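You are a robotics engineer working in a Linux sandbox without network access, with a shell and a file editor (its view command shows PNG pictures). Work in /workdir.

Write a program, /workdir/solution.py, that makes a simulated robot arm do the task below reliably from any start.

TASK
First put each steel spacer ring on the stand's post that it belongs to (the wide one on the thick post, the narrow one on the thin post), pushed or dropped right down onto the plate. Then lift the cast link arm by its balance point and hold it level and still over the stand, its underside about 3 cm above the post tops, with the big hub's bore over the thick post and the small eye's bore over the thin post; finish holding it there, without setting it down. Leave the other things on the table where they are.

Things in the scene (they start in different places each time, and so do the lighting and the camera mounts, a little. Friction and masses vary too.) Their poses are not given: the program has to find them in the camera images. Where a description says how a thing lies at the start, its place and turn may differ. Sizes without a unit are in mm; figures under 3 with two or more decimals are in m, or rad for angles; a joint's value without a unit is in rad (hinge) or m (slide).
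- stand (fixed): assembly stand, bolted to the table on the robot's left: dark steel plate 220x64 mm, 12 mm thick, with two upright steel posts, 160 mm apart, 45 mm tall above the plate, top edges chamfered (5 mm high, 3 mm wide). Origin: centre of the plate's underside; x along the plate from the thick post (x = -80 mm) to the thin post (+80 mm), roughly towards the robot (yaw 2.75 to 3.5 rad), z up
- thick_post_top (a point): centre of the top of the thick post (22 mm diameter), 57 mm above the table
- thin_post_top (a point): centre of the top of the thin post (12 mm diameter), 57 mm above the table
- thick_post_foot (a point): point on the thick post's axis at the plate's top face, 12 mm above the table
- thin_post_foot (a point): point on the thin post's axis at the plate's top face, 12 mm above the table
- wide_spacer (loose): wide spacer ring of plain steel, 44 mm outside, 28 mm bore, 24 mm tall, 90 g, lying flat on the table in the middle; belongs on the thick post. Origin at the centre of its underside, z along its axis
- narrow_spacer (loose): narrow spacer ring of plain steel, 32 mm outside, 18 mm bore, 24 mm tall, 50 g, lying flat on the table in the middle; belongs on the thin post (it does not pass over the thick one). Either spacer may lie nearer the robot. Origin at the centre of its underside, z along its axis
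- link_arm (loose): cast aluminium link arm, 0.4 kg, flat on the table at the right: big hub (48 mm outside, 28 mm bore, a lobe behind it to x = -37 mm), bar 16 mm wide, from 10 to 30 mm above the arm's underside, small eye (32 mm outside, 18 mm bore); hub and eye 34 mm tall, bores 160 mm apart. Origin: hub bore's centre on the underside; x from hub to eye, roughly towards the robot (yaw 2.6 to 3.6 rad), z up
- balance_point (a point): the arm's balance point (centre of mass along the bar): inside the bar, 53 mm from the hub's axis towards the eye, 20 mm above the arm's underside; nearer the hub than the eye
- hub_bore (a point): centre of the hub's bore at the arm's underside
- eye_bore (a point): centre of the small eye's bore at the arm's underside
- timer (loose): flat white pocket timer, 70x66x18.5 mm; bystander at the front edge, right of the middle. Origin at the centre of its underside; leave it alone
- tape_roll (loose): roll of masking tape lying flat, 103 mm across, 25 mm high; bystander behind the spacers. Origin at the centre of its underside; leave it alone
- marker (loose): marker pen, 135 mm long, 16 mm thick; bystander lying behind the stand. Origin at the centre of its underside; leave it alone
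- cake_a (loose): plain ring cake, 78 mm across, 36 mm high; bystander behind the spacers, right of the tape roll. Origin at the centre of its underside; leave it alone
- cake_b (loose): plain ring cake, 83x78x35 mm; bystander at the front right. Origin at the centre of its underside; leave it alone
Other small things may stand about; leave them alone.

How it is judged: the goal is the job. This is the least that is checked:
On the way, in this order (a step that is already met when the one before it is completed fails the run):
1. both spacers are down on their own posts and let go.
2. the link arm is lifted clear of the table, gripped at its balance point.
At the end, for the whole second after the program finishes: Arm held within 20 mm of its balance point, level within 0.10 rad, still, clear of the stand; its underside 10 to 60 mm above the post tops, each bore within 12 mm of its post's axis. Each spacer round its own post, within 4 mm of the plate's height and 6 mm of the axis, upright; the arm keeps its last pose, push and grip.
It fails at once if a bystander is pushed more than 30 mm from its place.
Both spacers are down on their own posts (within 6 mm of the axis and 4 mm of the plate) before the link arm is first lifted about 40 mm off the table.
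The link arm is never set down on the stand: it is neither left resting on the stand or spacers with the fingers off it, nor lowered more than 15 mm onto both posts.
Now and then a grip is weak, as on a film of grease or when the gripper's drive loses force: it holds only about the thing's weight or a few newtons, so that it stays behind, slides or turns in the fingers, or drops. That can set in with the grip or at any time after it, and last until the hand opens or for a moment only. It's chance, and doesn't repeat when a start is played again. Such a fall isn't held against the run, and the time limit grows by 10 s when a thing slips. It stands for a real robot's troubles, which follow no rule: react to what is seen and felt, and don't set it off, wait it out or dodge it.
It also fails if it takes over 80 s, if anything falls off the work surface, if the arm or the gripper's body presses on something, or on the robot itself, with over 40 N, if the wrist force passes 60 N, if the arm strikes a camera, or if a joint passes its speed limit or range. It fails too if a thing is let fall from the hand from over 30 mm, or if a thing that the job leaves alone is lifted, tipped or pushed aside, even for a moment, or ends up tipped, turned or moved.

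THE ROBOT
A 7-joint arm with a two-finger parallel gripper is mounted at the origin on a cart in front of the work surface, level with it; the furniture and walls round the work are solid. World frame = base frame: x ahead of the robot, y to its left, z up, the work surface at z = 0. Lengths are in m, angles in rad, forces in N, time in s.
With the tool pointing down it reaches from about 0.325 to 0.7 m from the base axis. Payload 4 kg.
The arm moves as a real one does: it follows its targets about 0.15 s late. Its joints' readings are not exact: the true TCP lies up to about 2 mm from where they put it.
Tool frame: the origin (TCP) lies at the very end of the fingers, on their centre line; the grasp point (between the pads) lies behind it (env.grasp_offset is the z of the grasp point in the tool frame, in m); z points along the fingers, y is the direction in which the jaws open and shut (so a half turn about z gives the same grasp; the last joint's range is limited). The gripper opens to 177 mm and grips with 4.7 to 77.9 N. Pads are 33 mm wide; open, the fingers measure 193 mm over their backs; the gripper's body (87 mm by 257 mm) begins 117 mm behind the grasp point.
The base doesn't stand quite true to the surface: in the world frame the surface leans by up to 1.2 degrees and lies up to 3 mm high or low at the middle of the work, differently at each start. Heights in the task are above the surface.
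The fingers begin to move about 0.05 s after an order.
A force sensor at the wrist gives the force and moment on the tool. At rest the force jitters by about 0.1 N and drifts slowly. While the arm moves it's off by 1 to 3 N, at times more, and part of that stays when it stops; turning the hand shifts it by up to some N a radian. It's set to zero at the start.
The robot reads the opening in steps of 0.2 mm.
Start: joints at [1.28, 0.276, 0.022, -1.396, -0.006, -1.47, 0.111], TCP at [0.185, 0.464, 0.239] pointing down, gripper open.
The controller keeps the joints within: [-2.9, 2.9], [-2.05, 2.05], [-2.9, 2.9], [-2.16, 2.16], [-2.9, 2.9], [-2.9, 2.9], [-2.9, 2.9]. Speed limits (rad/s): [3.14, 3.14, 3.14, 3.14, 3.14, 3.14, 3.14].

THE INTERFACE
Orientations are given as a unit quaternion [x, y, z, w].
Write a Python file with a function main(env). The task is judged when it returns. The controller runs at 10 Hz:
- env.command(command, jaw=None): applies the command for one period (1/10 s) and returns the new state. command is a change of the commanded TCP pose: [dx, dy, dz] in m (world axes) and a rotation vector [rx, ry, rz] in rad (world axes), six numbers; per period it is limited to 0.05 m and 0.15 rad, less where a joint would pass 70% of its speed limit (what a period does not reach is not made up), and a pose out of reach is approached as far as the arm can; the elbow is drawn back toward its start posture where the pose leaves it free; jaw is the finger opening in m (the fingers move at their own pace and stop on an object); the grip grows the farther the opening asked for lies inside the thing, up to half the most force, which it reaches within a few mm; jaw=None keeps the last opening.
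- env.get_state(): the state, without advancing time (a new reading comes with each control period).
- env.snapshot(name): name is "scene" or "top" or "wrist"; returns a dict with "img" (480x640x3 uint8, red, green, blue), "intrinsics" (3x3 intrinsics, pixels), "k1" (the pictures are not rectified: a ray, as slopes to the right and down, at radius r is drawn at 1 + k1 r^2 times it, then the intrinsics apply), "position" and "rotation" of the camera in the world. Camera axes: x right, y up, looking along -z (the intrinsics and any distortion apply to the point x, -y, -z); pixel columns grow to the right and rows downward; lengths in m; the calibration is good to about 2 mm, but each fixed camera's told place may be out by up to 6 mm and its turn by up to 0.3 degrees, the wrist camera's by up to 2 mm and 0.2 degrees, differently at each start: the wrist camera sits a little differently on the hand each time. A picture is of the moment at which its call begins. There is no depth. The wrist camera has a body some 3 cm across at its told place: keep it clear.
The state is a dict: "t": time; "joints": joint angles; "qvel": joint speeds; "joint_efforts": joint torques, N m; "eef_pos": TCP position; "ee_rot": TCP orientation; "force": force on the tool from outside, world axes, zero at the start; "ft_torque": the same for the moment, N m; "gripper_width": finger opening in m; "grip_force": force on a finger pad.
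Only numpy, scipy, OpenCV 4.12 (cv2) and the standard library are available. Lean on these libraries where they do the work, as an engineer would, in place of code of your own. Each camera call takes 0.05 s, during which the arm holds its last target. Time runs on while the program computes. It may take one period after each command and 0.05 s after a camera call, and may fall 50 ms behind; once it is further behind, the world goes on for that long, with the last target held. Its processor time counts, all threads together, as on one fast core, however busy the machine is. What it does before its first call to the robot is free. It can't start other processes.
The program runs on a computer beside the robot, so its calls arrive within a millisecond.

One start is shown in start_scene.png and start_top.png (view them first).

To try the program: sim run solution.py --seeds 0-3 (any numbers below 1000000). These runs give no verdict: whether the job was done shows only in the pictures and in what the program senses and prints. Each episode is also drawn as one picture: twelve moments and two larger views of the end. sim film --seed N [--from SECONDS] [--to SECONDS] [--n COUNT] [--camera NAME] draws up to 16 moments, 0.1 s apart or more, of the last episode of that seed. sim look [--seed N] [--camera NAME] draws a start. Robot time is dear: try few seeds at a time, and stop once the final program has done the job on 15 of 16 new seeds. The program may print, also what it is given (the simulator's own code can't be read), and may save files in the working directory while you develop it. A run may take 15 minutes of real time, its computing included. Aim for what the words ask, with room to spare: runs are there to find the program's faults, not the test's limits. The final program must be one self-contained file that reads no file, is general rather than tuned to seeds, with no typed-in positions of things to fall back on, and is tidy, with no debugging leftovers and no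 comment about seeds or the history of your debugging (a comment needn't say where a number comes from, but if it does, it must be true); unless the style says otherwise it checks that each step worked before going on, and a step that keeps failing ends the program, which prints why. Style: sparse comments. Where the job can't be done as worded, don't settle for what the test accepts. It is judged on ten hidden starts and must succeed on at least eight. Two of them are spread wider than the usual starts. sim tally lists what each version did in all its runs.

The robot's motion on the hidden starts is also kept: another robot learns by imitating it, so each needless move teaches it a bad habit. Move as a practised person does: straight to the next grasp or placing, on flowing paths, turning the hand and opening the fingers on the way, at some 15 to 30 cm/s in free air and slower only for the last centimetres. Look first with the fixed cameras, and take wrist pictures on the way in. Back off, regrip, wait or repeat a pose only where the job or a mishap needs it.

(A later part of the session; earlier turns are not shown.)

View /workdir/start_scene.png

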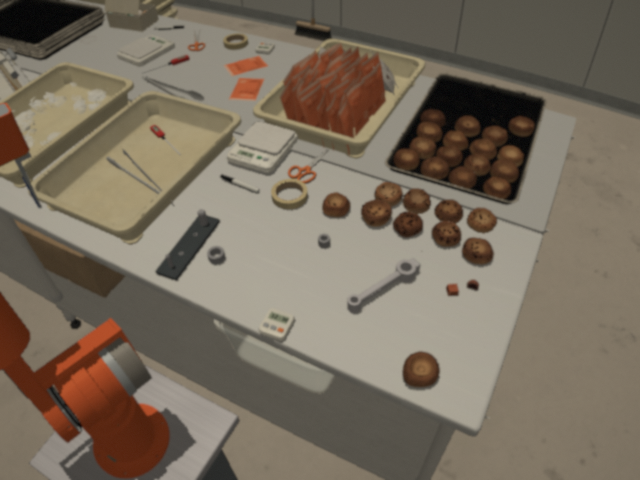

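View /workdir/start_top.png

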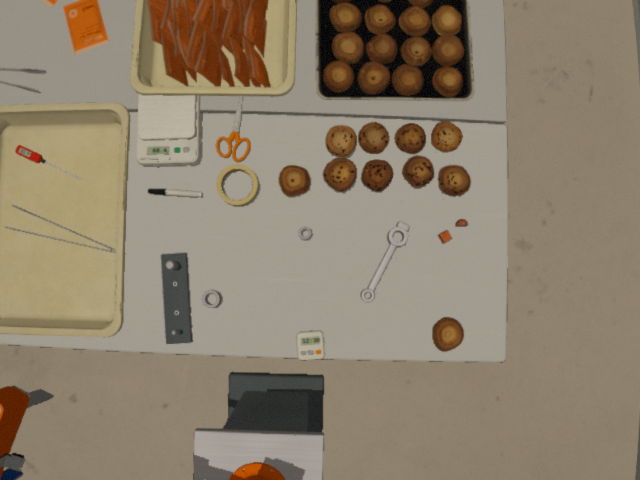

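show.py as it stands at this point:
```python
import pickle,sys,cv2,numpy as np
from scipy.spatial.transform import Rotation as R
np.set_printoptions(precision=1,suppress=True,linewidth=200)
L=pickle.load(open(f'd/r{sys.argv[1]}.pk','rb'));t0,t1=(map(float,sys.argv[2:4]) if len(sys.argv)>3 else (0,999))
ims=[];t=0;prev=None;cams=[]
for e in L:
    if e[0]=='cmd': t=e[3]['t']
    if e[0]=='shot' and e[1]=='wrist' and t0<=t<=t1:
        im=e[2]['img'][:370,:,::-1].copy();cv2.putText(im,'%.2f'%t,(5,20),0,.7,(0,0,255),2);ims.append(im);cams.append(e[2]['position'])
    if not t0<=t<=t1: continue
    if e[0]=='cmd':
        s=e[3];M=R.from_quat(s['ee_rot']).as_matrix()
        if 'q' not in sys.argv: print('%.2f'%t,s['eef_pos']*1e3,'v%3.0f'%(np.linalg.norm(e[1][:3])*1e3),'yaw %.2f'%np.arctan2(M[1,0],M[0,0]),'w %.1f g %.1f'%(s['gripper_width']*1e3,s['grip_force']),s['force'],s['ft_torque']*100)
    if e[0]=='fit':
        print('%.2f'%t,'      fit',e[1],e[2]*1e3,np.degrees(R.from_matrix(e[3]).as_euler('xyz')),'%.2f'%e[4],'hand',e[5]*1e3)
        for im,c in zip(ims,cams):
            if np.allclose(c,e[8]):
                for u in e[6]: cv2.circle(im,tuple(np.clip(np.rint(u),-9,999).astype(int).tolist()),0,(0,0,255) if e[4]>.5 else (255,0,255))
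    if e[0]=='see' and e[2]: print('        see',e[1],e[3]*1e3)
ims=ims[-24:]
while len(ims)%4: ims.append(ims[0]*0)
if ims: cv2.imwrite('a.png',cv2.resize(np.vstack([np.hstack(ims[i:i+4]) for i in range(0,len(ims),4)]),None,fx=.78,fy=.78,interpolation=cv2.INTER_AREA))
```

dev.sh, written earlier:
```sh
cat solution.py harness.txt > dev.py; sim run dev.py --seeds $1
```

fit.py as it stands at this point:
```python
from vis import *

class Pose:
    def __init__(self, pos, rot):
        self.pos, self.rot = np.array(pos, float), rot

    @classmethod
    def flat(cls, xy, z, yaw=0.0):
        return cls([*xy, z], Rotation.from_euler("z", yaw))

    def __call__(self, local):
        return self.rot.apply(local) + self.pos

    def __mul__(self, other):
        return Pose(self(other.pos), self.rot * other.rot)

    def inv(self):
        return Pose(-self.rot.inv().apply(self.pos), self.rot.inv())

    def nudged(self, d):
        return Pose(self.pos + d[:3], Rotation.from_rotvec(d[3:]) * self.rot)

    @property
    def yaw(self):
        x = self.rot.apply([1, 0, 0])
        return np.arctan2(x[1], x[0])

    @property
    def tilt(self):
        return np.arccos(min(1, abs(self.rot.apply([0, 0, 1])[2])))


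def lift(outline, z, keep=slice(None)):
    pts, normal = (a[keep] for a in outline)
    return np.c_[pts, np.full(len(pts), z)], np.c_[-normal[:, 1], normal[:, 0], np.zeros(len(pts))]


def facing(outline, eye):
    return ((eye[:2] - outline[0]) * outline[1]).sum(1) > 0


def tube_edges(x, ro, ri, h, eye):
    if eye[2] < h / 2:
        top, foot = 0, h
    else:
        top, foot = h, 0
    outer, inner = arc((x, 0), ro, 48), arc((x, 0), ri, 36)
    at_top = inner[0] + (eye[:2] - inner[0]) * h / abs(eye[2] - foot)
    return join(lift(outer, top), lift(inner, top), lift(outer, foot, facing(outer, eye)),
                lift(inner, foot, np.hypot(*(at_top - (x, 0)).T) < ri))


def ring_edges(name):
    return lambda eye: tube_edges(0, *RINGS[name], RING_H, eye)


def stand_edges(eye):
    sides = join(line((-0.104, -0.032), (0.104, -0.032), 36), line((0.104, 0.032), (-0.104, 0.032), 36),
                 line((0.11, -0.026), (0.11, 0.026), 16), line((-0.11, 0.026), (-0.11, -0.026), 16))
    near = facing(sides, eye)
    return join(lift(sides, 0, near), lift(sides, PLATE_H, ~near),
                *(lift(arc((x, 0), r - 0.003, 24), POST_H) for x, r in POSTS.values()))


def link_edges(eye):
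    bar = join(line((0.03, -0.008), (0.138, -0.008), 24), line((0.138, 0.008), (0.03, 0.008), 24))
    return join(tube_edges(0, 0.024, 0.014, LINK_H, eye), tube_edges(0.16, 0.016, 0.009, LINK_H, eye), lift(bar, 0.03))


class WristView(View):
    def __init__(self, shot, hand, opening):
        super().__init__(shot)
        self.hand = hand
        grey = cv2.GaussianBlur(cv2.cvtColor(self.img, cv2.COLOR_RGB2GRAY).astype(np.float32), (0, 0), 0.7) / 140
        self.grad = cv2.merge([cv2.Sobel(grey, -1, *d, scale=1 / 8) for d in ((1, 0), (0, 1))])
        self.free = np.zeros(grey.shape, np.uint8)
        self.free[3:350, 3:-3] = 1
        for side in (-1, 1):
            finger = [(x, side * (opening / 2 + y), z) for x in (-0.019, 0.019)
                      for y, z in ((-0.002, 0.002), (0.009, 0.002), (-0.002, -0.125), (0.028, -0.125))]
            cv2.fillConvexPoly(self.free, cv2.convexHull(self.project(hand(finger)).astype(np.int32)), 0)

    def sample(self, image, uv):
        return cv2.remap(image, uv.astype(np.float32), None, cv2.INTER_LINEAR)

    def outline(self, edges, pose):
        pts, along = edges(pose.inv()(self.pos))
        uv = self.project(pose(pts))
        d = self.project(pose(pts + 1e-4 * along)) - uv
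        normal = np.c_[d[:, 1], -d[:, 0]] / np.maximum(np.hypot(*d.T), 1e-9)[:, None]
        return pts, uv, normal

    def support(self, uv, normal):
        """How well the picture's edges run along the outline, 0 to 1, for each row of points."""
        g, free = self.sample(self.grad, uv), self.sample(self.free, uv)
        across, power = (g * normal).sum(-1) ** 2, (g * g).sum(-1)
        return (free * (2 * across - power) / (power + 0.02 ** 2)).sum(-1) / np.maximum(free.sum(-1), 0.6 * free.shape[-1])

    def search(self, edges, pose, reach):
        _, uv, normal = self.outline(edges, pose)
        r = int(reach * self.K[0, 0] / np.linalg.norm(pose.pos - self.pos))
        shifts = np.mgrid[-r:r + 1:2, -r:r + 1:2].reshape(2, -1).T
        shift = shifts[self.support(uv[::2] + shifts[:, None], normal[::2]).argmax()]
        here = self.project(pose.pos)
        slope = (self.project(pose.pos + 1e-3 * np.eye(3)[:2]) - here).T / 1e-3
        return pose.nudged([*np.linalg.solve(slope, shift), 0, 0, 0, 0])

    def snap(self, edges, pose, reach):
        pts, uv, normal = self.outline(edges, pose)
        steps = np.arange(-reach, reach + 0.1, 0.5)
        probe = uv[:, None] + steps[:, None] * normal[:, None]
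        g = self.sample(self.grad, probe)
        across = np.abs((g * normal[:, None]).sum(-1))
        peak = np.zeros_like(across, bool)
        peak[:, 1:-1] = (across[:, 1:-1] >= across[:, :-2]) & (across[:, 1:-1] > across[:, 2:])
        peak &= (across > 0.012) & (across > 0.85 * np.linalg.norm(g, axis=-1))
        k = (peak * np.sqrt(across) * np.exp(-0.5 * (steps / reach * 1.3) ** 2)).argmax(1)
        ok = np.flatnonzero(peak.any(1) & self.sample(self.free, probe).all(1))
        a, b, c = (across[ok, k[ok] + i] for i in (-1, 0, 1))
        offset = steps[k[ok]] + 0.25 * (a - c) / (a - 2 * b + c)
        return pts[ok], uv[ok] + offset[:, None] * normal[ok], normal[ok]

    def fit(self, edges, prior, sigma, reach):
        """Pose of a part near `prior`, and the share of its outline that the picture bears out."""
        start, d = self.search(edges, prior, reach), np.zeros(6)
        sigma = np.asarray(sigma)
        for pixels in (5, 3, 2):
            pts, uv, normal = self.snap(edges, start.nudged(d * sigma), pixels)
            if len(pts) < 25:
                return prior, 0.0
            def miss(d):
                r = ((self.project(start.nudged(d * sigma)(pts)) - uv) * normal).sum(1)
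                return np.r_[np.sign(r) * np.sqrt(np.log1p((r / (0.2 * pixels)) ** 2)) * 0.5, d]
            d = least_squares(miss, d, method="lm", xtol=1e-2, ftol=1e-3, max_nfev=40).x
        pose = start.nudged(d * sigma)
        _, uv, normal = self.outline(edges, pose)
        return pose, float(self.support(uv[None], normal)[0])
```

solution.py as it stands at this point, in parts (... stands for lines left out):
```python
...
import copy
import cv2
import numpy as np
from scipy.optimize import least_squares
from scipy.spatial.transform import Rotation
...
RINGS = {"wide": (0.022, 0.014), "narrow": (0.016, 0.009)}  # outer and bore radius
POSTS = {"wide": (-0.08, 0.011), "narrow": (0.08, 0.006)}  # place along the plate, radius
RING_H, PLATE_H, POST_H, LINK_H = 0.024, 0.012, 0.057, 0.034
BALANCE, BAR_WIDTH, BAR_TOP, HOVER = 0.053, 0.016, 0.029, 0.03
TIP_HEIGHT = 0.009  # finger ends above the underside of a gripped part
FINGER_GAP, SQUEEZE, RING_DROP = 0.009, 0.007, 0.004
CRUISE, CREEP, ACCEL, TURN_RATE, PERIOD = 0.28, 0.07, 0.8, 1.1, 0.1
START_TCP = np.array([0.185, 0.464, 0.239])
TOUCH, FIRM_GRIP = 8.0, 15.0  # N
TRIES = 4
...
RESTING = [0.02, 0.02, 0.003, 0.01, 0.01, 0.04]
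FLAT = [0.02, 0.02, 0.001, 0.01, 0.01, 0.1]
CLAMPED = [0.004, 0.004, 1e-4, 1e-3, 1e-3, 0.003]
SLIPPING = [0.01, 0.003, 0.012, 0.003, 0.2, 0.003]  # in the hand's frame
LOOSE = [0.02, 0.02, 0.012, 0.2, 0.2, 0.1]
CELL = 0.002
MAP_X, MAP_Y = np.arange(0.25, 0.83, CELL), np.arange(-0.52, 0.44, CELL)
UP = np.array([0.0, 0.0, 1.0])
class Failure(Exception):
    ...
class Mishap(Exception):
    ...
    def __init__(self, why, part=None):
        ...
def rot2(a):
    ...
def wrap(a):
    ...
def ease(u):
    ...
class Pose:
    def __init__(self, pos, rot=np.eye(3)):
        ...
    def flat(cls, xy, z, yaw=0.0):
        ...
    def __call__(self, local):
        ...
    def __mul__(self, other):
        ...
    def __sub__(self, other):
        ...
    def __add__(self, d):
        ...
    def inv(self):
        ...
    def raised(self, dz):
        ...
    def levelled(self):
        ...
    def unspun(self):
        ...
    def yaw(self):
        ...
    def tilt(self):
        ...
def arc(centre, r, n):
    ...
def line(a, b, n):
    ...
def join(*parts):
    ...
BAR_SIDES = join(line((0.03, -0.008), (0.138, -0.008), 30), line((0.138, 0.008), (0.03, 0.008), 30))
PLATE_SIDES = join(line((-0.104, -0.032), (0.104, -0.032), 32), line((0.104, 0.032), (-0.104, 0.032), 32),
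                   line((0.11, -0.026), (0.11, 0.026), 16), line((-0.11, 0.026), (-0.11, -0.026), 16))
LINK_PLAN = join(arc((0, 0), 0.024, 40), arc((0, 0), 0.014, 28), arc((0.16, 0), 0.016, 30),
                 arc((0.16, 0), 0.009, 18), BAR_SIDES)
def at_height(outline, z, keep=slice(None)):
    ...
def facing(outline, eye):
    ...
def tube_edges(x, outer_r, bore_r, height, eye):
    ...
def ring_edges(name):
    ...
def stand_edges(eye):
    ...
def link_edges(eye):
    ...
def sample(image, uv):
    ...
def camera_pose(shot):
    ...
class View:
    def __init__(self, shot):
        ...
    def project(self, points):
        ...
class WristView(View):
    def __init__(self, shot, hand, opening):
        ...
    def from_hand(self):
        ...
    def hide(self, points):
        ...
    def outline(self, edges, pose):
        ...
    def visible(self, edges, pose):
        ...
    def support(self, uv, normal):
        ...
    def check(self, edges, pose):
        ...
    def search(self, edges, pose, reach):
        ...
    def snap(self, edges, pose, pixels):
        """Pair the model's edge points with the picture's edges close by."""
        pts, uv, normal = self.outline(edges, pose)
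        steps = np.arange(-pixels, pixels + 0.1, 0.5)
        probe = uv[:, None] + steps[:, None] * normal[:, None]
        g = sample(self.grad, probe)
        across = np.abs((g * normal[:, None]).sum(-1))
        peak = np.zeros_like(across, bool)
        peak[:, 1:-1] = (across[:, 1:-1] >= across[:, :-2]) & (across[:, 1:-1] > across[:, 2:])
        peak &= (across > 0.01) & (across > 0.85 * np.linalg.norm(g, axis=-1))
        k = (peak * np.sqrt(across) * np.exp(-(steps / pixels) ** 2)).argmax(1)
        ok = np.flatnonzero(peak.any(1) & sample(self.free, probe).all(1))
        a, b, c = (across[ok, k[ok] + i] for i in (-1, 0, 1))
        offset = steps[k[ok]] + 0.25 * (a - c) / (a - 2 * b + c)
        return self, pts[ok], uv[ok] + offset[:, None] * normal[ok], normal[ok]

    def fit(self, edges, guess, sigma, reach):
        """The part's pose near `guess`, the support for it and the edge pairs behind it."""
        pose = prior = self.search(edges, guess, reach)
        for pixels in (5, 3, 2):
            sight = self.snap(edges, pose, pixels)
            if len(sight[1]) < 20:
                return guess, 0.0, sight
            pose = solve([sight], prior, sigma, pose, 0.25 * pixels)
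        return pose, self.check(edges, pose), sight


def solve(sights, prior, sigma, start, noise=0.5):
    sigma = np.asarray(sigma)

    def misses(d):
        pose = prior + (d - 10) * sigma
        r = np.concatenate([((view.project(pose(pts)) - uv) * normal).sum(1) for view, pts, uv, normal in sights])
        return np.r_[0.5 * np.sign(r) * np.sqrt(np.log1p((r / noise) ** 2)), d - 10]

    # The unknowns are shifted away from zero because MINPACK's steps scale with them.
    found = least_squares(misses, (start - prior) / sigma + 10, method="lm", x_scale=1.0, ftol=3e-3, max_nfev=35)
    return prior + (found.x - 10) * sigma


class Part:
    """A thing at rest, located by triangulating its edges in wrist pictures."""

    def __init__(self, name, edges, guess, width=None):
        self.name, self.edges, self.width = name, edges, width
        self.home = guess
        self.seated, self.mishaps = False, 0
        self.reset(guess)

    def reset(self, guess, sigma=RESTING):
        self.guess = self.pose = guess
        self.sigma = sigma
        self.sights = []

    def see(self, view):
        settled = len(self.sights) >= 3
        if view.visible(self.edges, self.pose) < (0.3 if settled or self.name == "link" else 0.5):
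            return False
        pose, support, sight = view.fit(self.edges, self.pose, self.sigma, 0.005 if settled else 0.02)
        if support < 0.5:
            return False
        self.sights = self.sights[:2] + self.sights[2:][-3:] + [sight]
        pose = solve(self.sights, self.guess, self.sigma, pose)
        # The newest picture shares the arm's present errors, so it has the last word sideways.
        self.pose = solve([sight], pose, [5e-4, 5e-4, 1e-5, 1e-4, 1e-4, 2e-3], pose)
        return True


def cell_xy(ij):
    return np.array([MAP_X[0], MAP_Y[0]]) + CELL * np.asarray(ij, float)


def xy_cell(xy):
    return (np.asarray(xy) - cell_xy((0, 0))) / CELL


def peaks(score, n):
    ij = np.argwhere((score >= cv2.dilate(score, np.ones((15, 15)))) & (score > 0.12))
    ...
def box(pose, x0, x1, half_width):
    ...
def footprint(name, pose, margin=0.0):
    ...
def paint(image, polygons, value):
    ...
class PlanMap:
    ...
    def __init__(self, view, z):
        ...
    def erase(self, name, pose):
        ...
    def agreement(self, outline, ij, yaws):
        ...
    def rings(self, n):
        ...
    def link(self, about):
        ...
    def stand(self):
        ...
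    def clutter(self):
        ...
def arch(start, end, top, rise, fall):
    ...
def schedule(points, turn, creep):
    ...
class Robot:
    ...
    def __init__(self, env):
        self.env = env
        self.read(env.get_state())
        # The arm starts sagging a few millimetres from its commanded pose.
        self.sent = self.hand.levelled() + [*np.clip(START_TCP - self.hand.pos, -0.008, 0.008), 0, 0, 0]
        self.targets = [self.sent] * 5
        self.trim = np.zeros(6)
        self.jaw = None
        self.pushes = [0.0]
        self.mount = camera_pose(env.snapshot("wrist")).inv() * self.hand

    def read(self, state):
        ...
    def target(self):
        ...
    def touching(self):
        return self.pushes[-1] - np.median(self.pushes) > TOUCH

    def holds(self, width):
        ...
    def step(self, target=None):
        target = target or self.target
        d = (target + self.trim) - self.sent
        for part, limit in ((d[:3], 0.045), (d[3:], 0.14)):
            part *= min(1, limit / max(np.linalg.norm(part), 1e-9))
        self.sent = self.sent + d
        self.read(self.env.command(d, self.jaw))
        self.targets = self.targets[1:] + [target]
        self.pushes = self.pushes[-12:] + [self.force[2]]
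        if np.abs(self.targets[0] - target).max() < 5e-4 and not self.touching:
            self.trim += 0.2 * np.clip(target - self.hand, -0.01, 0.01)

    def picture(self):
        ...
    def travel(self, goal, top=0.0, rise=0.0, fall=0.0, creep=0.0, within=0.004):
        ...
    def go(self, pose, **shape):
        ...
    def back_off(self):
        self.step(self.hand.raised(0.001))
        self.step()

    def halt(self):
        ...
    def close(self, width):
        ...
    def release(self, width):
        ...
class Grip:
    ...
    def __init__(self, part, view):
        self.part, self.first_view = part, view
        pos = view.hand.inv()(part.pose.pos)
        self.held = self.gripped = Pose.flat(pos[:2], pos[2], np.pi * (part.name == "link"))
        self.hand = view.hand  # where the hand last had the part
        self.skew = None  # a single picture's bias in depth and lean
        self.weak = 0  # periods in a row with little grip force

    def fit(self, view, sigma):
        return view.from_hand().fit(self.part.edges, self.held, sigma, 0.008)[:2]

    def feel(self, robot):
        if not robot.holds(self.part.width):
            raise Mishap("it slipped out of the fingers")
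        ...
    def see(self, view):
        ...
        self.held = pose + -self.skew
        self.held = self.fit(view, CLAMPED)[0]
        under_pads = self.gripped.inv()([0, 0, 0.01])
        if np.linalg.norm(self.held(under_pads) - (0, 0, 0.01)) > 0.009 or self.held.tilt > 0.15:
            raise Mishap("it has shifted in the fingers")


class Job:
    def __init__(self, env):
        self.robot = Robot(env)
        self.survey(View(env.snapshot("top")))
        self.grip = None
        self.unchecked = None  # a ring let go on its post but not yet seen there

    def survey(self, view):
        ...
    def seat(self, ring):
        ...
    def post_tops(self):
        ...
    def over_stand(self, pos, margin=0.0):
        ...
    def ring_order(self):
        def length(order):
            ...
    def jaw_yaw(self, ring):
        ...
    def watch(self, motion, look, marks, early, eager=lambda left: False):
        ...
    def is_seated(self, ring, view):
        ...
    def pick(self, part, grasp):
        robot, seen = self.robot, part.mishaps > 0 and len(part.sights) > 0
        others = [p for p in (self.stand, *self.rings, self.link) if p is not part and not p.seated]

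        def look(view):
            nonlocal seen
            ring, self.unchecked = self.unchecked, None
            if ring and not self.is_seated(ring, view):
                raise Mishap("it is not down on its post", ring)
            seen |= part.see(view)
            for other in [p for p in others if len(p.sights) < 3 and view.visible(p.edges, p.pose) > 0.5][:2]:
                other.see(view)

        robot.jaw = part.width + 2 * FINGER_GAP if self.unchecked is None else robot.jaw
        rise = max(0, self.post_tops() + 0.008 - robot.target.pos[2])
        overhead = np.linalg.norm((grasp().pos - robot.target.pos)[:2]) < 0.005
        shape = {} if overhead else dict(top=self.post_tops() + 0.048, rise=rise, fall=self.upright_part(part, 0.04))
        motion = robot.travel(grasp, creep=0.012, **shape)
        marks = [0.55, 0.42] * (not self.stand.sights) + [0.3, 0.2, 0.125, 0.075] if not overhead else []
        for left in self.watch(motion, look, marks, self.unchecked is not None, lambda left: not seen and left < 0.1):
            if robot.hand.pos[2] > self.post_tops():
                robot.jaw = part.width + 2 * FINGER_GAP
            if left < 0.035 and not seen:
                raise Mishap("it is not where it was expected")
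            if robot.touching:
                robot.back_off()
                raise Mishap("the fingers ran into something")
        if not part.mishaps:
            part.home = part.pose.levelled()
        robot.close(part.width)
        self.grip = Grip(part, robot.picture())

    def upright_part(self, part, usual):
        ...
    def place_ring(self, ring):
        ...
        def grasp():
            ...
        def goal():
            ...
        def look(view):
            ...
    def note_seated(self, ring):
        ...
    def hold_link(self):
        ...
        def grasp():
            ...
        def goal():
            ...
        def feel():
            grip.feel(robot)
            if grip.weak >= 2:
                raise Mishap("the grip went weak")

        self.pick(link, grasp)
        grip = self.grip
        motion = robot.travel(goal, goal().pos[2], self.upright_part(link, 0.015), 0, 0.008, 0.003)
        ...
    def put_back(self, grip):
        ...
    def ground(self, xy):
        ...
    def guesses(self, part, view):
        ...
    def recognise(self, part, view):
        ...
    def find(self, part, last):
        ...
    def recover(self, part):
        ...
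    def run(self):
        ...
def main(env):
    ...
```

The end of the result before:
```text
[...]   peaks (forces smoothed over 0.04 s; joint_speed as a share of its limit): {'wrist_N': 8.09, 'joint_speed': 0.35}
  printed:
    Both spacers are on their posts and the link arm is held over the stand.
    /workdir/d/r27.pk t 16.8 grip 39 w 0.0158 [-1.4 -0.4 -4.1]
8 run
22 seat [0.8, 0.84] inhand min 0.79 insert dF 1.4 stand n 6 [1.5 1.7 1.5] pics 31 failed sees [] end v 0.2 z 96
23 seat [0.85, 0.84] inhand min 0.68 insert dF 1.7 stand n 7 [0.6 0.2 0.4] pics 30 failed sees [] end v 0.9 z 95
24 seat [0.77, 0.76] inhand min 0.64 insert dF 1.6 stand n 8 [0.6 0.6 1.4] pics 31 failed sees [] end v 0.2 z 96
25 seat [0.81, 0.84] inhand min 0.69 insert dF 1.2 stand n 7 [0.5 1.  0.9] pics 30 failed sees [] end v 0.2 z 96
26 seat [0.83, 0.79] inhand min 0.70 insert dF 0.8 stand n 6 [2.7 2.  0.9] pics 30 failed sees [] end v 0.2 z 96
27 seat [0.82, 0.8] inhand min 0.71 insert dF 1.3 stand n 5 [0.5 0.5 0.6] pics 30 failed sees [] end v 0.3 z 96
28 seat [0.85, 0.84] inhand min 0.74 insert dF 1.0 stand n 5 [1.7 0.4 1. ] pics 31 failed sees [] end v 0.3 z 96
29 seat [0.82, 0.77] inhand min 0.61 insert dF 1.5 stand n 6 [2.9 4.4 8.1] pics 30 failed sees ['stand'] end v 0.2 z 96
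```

```bash
cd /workdir; python3 show.py 29 q | grep -A1 stand_edges | grep -v '^--'; cp a.png a1.png
python3 - <<'E'
h=open('harness.txt').read()
h=h.replace("    try: _main(E)",'''    if os.path.exists('/workdir/shift'):
        rng=np.random.default_rng(int.from_bytes(os.urandom(4),'big')); done=set(); pend=[]
        cmd0=E.command
        def cmd(d,jaw=None):
            j=JOB[0] if JOB else None
            if j and j.grip and j.grip.part.name not in done:
                p=j.grip.part; done.add(p.name); a=rng.choice([0,.07,-.07,.11,-.11,.22]); dz=rng.choice([.003,.006])
                v=np.r_[0,0,dz,a*j.robot.hand.rot[:,1]]; print('SHIFT',p.name,a,dz)
                for k in range(2): env.command(np.zeros(6),p.width+.008)
                for k in range(2): env.command(v/2,p.width+.008)
                for k in range(4): env.command(np.zeros(6),p.width+.008)
                for k in range(3): env.command(np.zeros(6),jaw)
                pend.extend([0*v,0*v,-v/2,-v/2])
            if pend: d=d+pend.pop(0)
            return cmd0(d,jaw)
        E.command=cmd
        s0=Grip.see
        def gs(self,v):
            try: s0(self,v)
            finally: print('  held',((self.held.pos-self.gripped.pos)*1e3).round(1),'tilt %.3f'%self.held.tilt)
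        Grip.see=gs
    try: _main(E)''')
open('harness.txt','w').write(h)
E
touch shift; sh dev.sh 28-31; rm shift
```

```text
1.85       fit stand_edges [575.7 119.7  -3.4] [  -0.2   -0.2 -172. ] 0.82 hand [ 137.3 -222.1 -183.7]
        see stand [575.7 119.7  -3.4]
2.30       fit stand_edges [577.5 117.5  -4.5] [  -0.2   -0.4 -172.7] 0.84 hand [ 184.5  -64.4 -160.2]
        see stand [577.7 117.4  -8.4]
2.75       fit stand_edges [579.8 116.3  -5.7] [   0.1   -0.8 -172.2] 0.84 hand [ 149.8   87.7 -138.4]
        see stand [579.  117.1  -9.5]
5.30       fit stand_edges [579.4 121.1  -8.7] [   0.3   -0.3 -171.9] 0.33 hand [ -7.7 129.3 -98.6]
5.75       fit <lambda> [-1.2  1.5 -8. ] [ 0. -0.  0.] 0.74 hand [-1.2  1.5 -8. ]
5.75       fit stand_edges [577.3 123.5  -8.2] [   0.4    0.1 -171.8] 0.71 hand [-59.6  33.5 -96.8]
        see stand [578.2 120.1  -4.6]
10.30       fit stand_edges [573.8 123.5  -5.6] [   0.6    0.6 -171.5] 0.72 hand [-101.9   63.  -100. ]
        see stand [577.4 120.3  -3.6]
10.75       fit stand_edges [574.2 123.8  -6.9] [  -0.     0.2 -171.5] 0.73 hand [   8.7   49.9 -102. ]
        see stand [576.2 121.5  -1.4]
seed 28: ran (21.58 s, 0.08 s of it while the program computed)
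  peaks (forces smoothed over 0.04 s; joint_speed as a share of its limit): {'wrist_N': 6.46, 'joint_speed': 0.46}
  printed:
    SHIFT wide 0.07 0.003
      held [ 0.7 -0.1 -3.1] tilt 0.070
      held [ 0.7 -0.1 -3.1] tilt 0.070
      held [ 0.7 -0.1 -3.1] tilt 0.070
    SHIFT narrow -0.11 0.006
      held [ 0.1  0.  -3. ] tilt 0.092
      held [ 0.1  0.  -3. ] tilt 0.092
      held [ 0.1  0.  -3. ] tilt 0.092
    SHIFT link -0.11 0.006
      held [-2.7  1.2 -0.3] tilt 0.110
      held [-2.7  1.2 -0.3] tilt 0.110
      held [-2.7  1.2 -0.3] tilt 0.110
      held [-2.7  1.2 -0.3] tilt 0.110
    Both spacers are on their posts and the link arm is held over the stand.
    /workdir/d/r30.pk t 20.3 grip 39 w 0.0158 [-0.4  0.  -5. ]
seed 29: ran (28.27 s, 0.17 s of it while the program computed)
  peaks (forces smoothed over 0.04 s; joint_speed as a share of its limit): {'wrist_N': 8.91, 'joint_speed': 0.38}
  printed:
    SHIFT wide 0.22 0.003
      held [ 2.5 -0.1 -4.4] tilt 0.211
    wide: it has shifted in the fingers
      held [0. 0. 0.] tilt 0.000
      held [0. 0. 0.] tilt 0.000
      held [0. 0. 0.] tilt 0.000
    SHIFT narrow 0.07 0.006
      held [ 1.9  0.1 -3.7] tilt 0.067
      held [ 1.9  0.1 -3.7] tilt 0.067
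      held [ 1.9  0.1 -3.7] tilt 0.067
    SHIFT link 0.0 0.006
      held [ 0.6 -0.  -4.3] tilt 0.001
      held [ 0.6 -0.  -4.3] tilt 0.001
      held [ 0.6 -0.  -4.3] tilt 0.001
      held [ 0.6 -0.  -4.3] tilt 0.001
    Both spacers are on their posts and the link arm is held over the stand.
    /workdir/d/r32.pk t 26.9 grip 39 w 0.0158 [ 0.  -2.6 -4.5]
seed 30: stopped at 26.09 s: the force at the wrist passed 60 N (26.09 s, 0.12 s of it while the program computed)
  peaks (forces smoothed over 0.04 s; joint_speed as a share of its limit): {'wrist_N': 60.08, 'joint_speed': 0.5}
  printed:
    SHIFT wide -0.07 0.006
      held [-0.1 -0.1 -5. ] tilt 0.066
      held [-0.1 -0.1 -5. ] tilt 0.066
      held [-0.1 -0.1 -5. ] tilt 0.066
    SHIFT narrow 0.11 0.006
      held [ 2.6  0.  -5.1] tilt 0.113
      held [ 2.6  0.  -5.1] tilt 0.113
      held [ 2.6  0.  -5.1] tilt 0.113
    SHIFT link 0.22 0.006
      held [-6.6 -0.1  1.5] tilt 0.025
      held [-6.6 -0.1  1.5] tilt 0.025
      held [-6.6 -0.1  1.5] tilt 0.025
      held [-6.6 -0.1  1.5] tilt 0.025
      held [-6.6 -0.1  1.5] tilt 0.025
      held [-6.6 -0.1  1.5] tilt 0.025
      held [-6.6 -0.1  1.5] tilt 0.025
      held [-6.6 -0.1  1.5] tilt 0.025
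      held [-6.6 -0.1  1.5] tilt 0.025
seed 31: ran (26.88 s, 0.18 s of it while the program computed)
  peaks (forces smoothed over 0.04 s; joint_speed as a share of its limit): {'wrist_N': 8.79, 'joint_speed': 0.21}
  printed:
    SHIFT wide 0.11 0.006
    wide: the grip went weak
      held [0. 0. 0.] tilt 0.000
      held [0. 0. 0.] tilt 0.000
      held [0. 0. 0.] tilt 0.000
    SHIFT narrow 0.0 0.006
      held [ 1.5  0.2 -3.1] tilt 0.002
      held [ 1.5  0.2 -3.1] tilt 0.002
      held [ 1.5  0.2 -3.1] tilt 0.002
    SHIFT link 0.11 0.006
      held [-3.4 -0.9 -6.3] tilt 0.034
      held [-3.4 -0.9 -6.3] tilt 0.034
      held [-3.4 -0.9 -6.3] tilt 0.034
      held [-3.4 -0.9 -6.3] tilt 0.034
    Both spacers are on their posts and the link arm is held over the stand.
    /workdir/d/r31.pk t 25.6 grip 39 w 0.0158 [ 0.1 -1.  -4.8]
seed 28 drawn, picture: /workdir/pics/film_34_28.png
seed 29 drawn, picture: /workdir/pics/film_34_29.png
seed 30 drawn, picture: /workdir/pics/film_34_30.png
seed 31 drawn, picture: /workdir/pics/film_34_31.png
4 run
```

```bash
cd /workdir; cp solution.py old.py; python3 - <<'E'
s=open('solution.py').read()
def rep(a,b):
    global s
    assert s.count(a)==1,a
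    s=s.replace(a,b)
def between(a,b,new):
    global s
    i=s.index(a);j=s.index(b,i);s=s[:i]+new+s[j:]
rep("return self, pts[ok], uv[ok]","return pts[ok], uv[ok]")
between("    def fit(self, edges, guess","def cell_xy",'''    def fit(self, edges, guess, sigma, reach):
        """The part's pose near `guess`, the picture's support for it, and its covariance."""
        prior, sigma = self.search(edges, guess, reach), np.asarray(sigma)
        x = origin = np.full(6, 10.0)  # away from zero, because MINPACK's steps scale with the unknowns

        def pose(x):
            return prior + (x - origin) * sigma

        def misses(x):
            r = ((self.project(pose(x)(pts)) - uv) * normal).sum(1) / (0.25 * pixels)
            return np.r_[0.5 * np.sign(r) * np.sqrt(np.log1p(r * r)), x - origin]

        for pixels in (5, 3, 2):
            pts, uv, normal = self.snap(edges, pose(x), pixels)
            if len(pts) < 20:
                return guess, 0.0, None
            found = least_squares(misses, x, method="lm", x_scale=1.0, ftol=3e-3, max_nfev=35)
            x = found.x
        return pose(x), self.check(edges, pose(x)), np.linalg.inv(found.jac.T @ found.jac) * np.outer(sigma, sigma)


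class Part:
    """A thing at rest, located by a Kalman filter over the wrist pictures it is seen in."""

    def __init__(self, name, edges, guess, width=None):
        self.name, self.edges, self.width = name, edges, width
        self.home = guess
        self.seated, self.mishaps = False, 0
        self.reset(guess)

    def reset(self, guess, sigma=RESTING):
        self.guess = self.pose = guess
        self.sigma, self.cov = sigma, np.diag(sigma) ** 2
        self.sights, self.seen_from = 0, None

    def see(self, view):
        settled = self.sights >= 3
        if view.visible(self.edges, self.pose) < (0.3 if settled or self.name == "link" else 0.5):
            return False
        pose, support, noise = view.fit(self.edges, self.pose, self.sigma, 0.008 if settled else 0.02)
        if support < 0.5:
            return False
        if self.seen_from:
            # The errors of the joints and of the camera's mount change as the hand moves and turns.
            moved = view.hand - self.seen_from
            drift = np.hypot(0.004 * np.linalg.norm(moved[:3]), 0.002 * moved[5])
            self.cov = self.cov + np.diag([drift, drift, drift / 2, 0, 0, 2 * drift]) ** 2
        # Range, judged from apparent size, is thrown off by bevels and shadows.
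        ray = np.r_[pose.pos - view.camera.pos, 0, 0, 0] * (0.005 if self.name == "stand" else 0.012)
        noise = 2 * noise + np.outer(ray, ray) + np.diag([2e-4, 2e-4, 2e-4, 0.003, 0.003, 0.002]) ** 2
        gain = self.cov @ np.linalg.inv(self.cov + noise)
        self.pose, self.cov = self.pose + gain @ (pose - self.pose), self.cov - gain @ self.cov
        self.sights, self.seen_from = self.sights + 1, view.hand
        return True


''')
rep("len(part.sights) > 0","part.sights > 0");rep("len(p.sights) < 3","p.sights < 3")
between("    def fit(self, view, sigma):","class Job:",'''    def fit(self, view, sigma, pitch=0.0):
        pads = Pose([0, 0, 0.01])
        guess = (pads + [0, 0, 0, 0, pitch, 0]) * pads.inv() * self.held
        return view.from_hand().fit(self.part.edges, guess, sigma, 0.008)[:2]

    def feel(self, robot):
        if not robot.holds(self.part.width):
            raise Mishap("it slipped out of the fingers")
        self.hand = robot.hand
        self.weak = self.weak + 1 if robot.grip_force < FIRM_GRIP else 0
        if self.skew is None:
            pose, support = self.fit(self.first_view, CLAMPED)
            if support > 0.4:
                self.held = self.gripped = pose
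            self.skew = np.clip(self.fit(self.first_view, SLIPPING)[0] - self.held, -0.02, 0.02)

    def see(self, view):
        """A small slip is allowed for; a large one needs a new grip."""
        pose, support = self.fit(view, CLAMPED)
        if support > 0.55 and abs(pose.pos[0] - self.held.pos[0]) < 0.0008:
            return
        pose, support = max((self.fit(view, SLIPPING, pitch) for pitch in np.linspace(-0.3, 0.3, 7)), key=lambda f: f[1])
        if support < 0.4:
            raise Mishap("it has shifted in the fingers")
        self.held = pose + -self.skew
        self.held = self.fit(view, CLAMPED)[0]
        slide = (self.held * self.gripped.inv())([0, 0, 0.01]) - (0, 0, 0.01)
        if np.linalg.norm(slide) > 0.009 or self.held.tilt > 0.13:
            raise Mishap("it has shifted in the fingers")


''')
rep("self.pushes = [0.0]","self.forces = [self.force]")
rep("return self.pushes[-1] - np.median(self.pushes) > TOUCH","extra = self.force - np.median(self.forces, axis=0)\n        return extra[2] > TOUCH or np.hypot(*extra[:2]) > 1.5 * TOUCH")
rep("self.pushes = self.pushes[-12:] + [self.force[2]]","self.forces = self.forces[-12:] + [self.force]")
rep('''            if grip.weak >= 2:
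                raise Mishap("the grip went weak")
''','''            if grip.weak >= 2:
                raise Mishap("the grip went weak")
            if robot.touching and robot.hand.pos[2] > link.pose.pos[2] + 0.03:
                robot.back_off()
                raise Mishap("it ran into something")
''')
rep("        self.step(self.hand.raised(0.001))\n        self.step()\n","        self.step(self.hand.raised(0.001))\n        self.step()\n")
open('solution.py','w').write(s)
E
cat > t7.py <<'E'
import pickle,numpy as np,solution,old,time
from scipy.spatial.transform import Rotation
np.set_printoptions(precision=1,suppress=True,linewidth=220)
def views(M,L):
    mount=None;g=0;w=.177
    for e in L:
        if e[0]=='cmd': g=e[3]['grip_force'];w=e[3]['gripper_width']
        if e[0]=='shot' and e[1]=='wrist':
            s=e[3];h=M.Pose(s['eef_pos'],Rotation.from_quat(s['ee_rot']).as_matrix()*[1,-1,-1])
            if mount is None: mount=M.camera_pose(e[2]).inv()*h
            yield M.WristView(e[2],M.camera_pose(e[2])*mount,w),g,w
for r in (29,26,22,28,4,5):
  L=pickle.load(open(f'd/r{r}.pk','rb'));print(r)
  for M in (old,solution):
    j=M.Job.__new__(M.Job);j.survey(M.View([e for e in L if e[0]=='shot' and e[1]=='top'][0][2]));out={};gone=set()
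    for v,g,w in views(M,L):
        if g>1:
            k='link' if w<.02 else 'narrow' if w<.035 else 'wide'
            if k not in gone and k!='link': out[k]=[p for p in j.rings if p.name==k][0].pose.pos*1e3
            gone.add(k)
            if k!='link' and np.linalg.norm(v.hand.pos[:2]-j.stand.pose([M.POSTS[k][0],0,0])[:2])<.21 and j.stand.see(v): out['st'+k]=j.stand.pose.pos*1e3
        else:
            for p in (j.link,*j.rings):
                if p.name not in gone: p.see(v)
            if not gone: j.stand.see(v)
    print('  ',{k:x for k,x in sorted(out.items())},j.link.pose.pos*1e3)
for r in (30,31,32):
    L=pickle.load(open(f'd/r{r}.pk','rb'));V=[v for v,g,w in views(solution,L) if g>1 and w<.02]
    S=solution;p=S.Part('link',S.link_edges,V[0].hand*S.Pose.flat((.053,0),-.009,np.pi),.016)
    class R: holds=lambda w:True;hand=None;grip_force=39
    for v in V[1:]:
        g=S.Grip(p,V[0]);g.feel(R);t=time.time()
        try:g.see(v)
        except S.Mishap as m: print(m)
        print(r,(g.held.pos-g.gripped.pos)*1e3,'%.3f'%g.held.rot[0,2],'%.2f'%(time.time()-t),[(round(float(f[0].rot[0,2]),2),round(f[1],2)) for f in (S.Grip(p,V[0]).fit(v,S.SLIPPING,a) for a in np.linspace(-.3,.3,7))])
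E
python3 t7.py | sed 's/array//g'
```

```text
29
   {'narrow': ([713.4, -17.3,  -2.1]), 'stnarrow': ([577. , 122.2,  -0.8]), 'stwide': ([578.3, 120.8,  -3.4]), 'wide': ([ 511. , -105.2,    2.8])} [ 520.7 -362.5    4.5]
   {'narrow': ([713.2, -17.2,  -2. ]), 'stnarrow': ([574.7, 123. ,  -3. ]), 'stwide': ([577.8, 121.9,  -2.4]), 'wide': ([ 511.4, -105.9,    2.9])} [ 519.7 -367.6   -0.7]
26
   {'narrow': ([549.7,   9.5,  -1. ]), 'stnarrow': ([487.3, 233.6,   2.8]), 'stwide': ([486.4, 234.4,   4.3]), 'wide': ([662.8, -91.6,   1.1])} [ 567.8 -323.    -3. ]
   {'narrow': ([549.9,   9.6,   0.8]), 'stnarrow': ([488.1, 233.2,   5.1]), 'stwide': ([486.5, 234.2,   4.9]), 'wide': ([662.9, -91.9,   0.8])} [ 567.7 -323.2   -2.9]
22
   {'narrow': ([523.9, -55.9,   3.6]), 'stnarrow': ([524. , 124.1,   2.1]), 'wide': ([695.9, -35.8,   2.2])} [ 660.6 -211.9    3.3]
   {'narrow': ([524. , -56.1,   3. ]), 'stnarrow': ([524.1, 124.2,   2.6]), 'wide': ([696. , -35.9,   1.9])} [ 660.7 -211.8    3.6]
28
   {'narrow': ([458.4, -59.8,   1.1]), 'stnarrow': ([478.2, 238. ,   2.7]), 'wide': ([655.4,  49.1,  -0.2])} [ 543.8 -361.8    2.9]
   {'narrow': ([458.4, -60. ,   0.6]), 'stnarrow': ([478.1, 238.1,   2.2]), 'wide': ([655.5,  49. ,  -0.3])} [ 543.8 -362.     2.6]
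4
   {'narrow': ([556.9, -83.5,   1.3]), 'stnarrow': ([506.9, 191. ,   4.9]), 'stwide': ([507.5, 191. ,   5.8]), 'wide': ([634.1, -55.4,   2.7])} [ 579.3 -338.3    2.7]
   {'narrow': ([556.8, -83.9,   1. ]), 'stnarrow': ([507.1, 191.1,   4. ]), 'stwide': ([507.3, 191.3,   4.2]), 'wide': ([634.2, -55.5,   3. ])} [ 579.  -338.6    1.5]
5
   {'narrow': ([552.2, -58.4,  -2.7]), 'stnarrow': ([574.3, 215.9,   0.5]), 'stwide': ([573.7, 215.9,  -0.5]), 'wide': ([508.8,  30.2,  -3.2])} [ 679.4 -198.9    4.8]
   {'narrow': ([552.2, -58.4,  -2.4]), 'stnarrow': ([574.3, 216. ,   0.5]), 'stwide': ([574.1, 215.7,   0.5]), 'wide': ([508.9,  30.3,  -2.2])} [ 679.8 -199.8    2.4]
it has shifted in the fingers
30 [-2.8  0.2 -9.7] 0.132 0.10 [(-0.26, 0.35), (-0.16, 0.4), (-0.03, 0.64), (0.1, 0.67), (0.11, 0.78), (0.12, 0.82), (0.23, 0.74)]
it has shifted in the fingers
30 [-2.6  0.4 -8.2] 0.134 0.11 [(-0.36, 0.56), (-0.16, 0.45), (-0.08, 0.45), (0.08, 0.88), (0.09, 0.77), (0.12, 0.82), (0.18, 0.79)]
it has shifted in the fingers
30 [ -3.1   0.2 -10.4] 0.136 0.11 [(-0.3, 0.29), (-0.2, 0.38), (-0.04, 0.69), (0.1, 0.84), (0.11, 0.79), (0.17, 0.83), (0.23, 0.79)]
it has shifted in the fingers
30 [ -5.6   0.4 -10.3] 0.198 0.11 [(-0.27, 0.42), (-0.15, 0.62), (-0.15, 0.64), (-0.0, 0.81), (0.06, 0.84), (0.19, 0.85), (0.26, 0.78)]
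31 [ 1.6 -0.1  0.4] -0.103 0.11 [(-0.23, 0.6), (-0.12, 0.73), (-0.12, 0.74), (0.02, 0.64), (0.17, 0.66), (0.17, 0.66), (0.19, 0.68)]
31 [ 1.3 -0.4 -3.7] -0.080 0.11 [(-0.22, 0.62), (-0.21, 0.62), (-0.1, 0.78), (-0.09, 0.79), (0.02, 0.6), (0.16, 0.6), (0.19, 0.6)]
31 [ 1.6 -0.2 -1.8] -0.089 0.10 [(-0.27, 0.55), (-0.18, 0.62), (-0.13, 0.76), (-0.1, 0.8), (0.16, 0.62), (0.18, 0.61), (0.19, 0.58)]
it has shifted in the fingers
31 [ 1.  -0.5 -4.6] -0.106 0.10 [(-0.27, 0.62), (-0.22, 0.66), (-0.13, 0.76), (0.02, 0.65), (0.02, 0.66), (0.17, 0.69), (0.18, 0.69)]
it has shifted in the fingers
32 [  0.1  -1.  -10.4] -0.010 0.11 [(-0.3, 0.46), (-0.1, 0.41), (-0.01, 0.69), (-0.0, 0.7), (0.09, 0.57), (0.11, 0.62), (0.24, 0.51)]
32 [ 0.9 -0.1 -4.5] -0.010 0.10 [(-0.38, 0.44), (-0.2, 0.28), (-0.02, 0.67), (-0.01, 0.73), (0.05, 0.6), (0.18, 0.56), (0.25, 0.53)]
32 [ 0.8 -0.1 -4.7] -0.008 0.13 [(-0.37, 0.42), (-0.21, 0.31), (-0.02, 0.69), (-0.01, 0.75), (0.05, 0.66), (0.18, 0.58), (0.25, 0.54)]
32 [ 0.4 -0.4 -7.2] 0.002 0.11 [(-0.33, 0.55), (-0.24, 0.62), (-0.06, 0.76), (-0.01, 0.77), (0.1, 0.69), (0.14, 0.7), (0.17, 0.67)]
```

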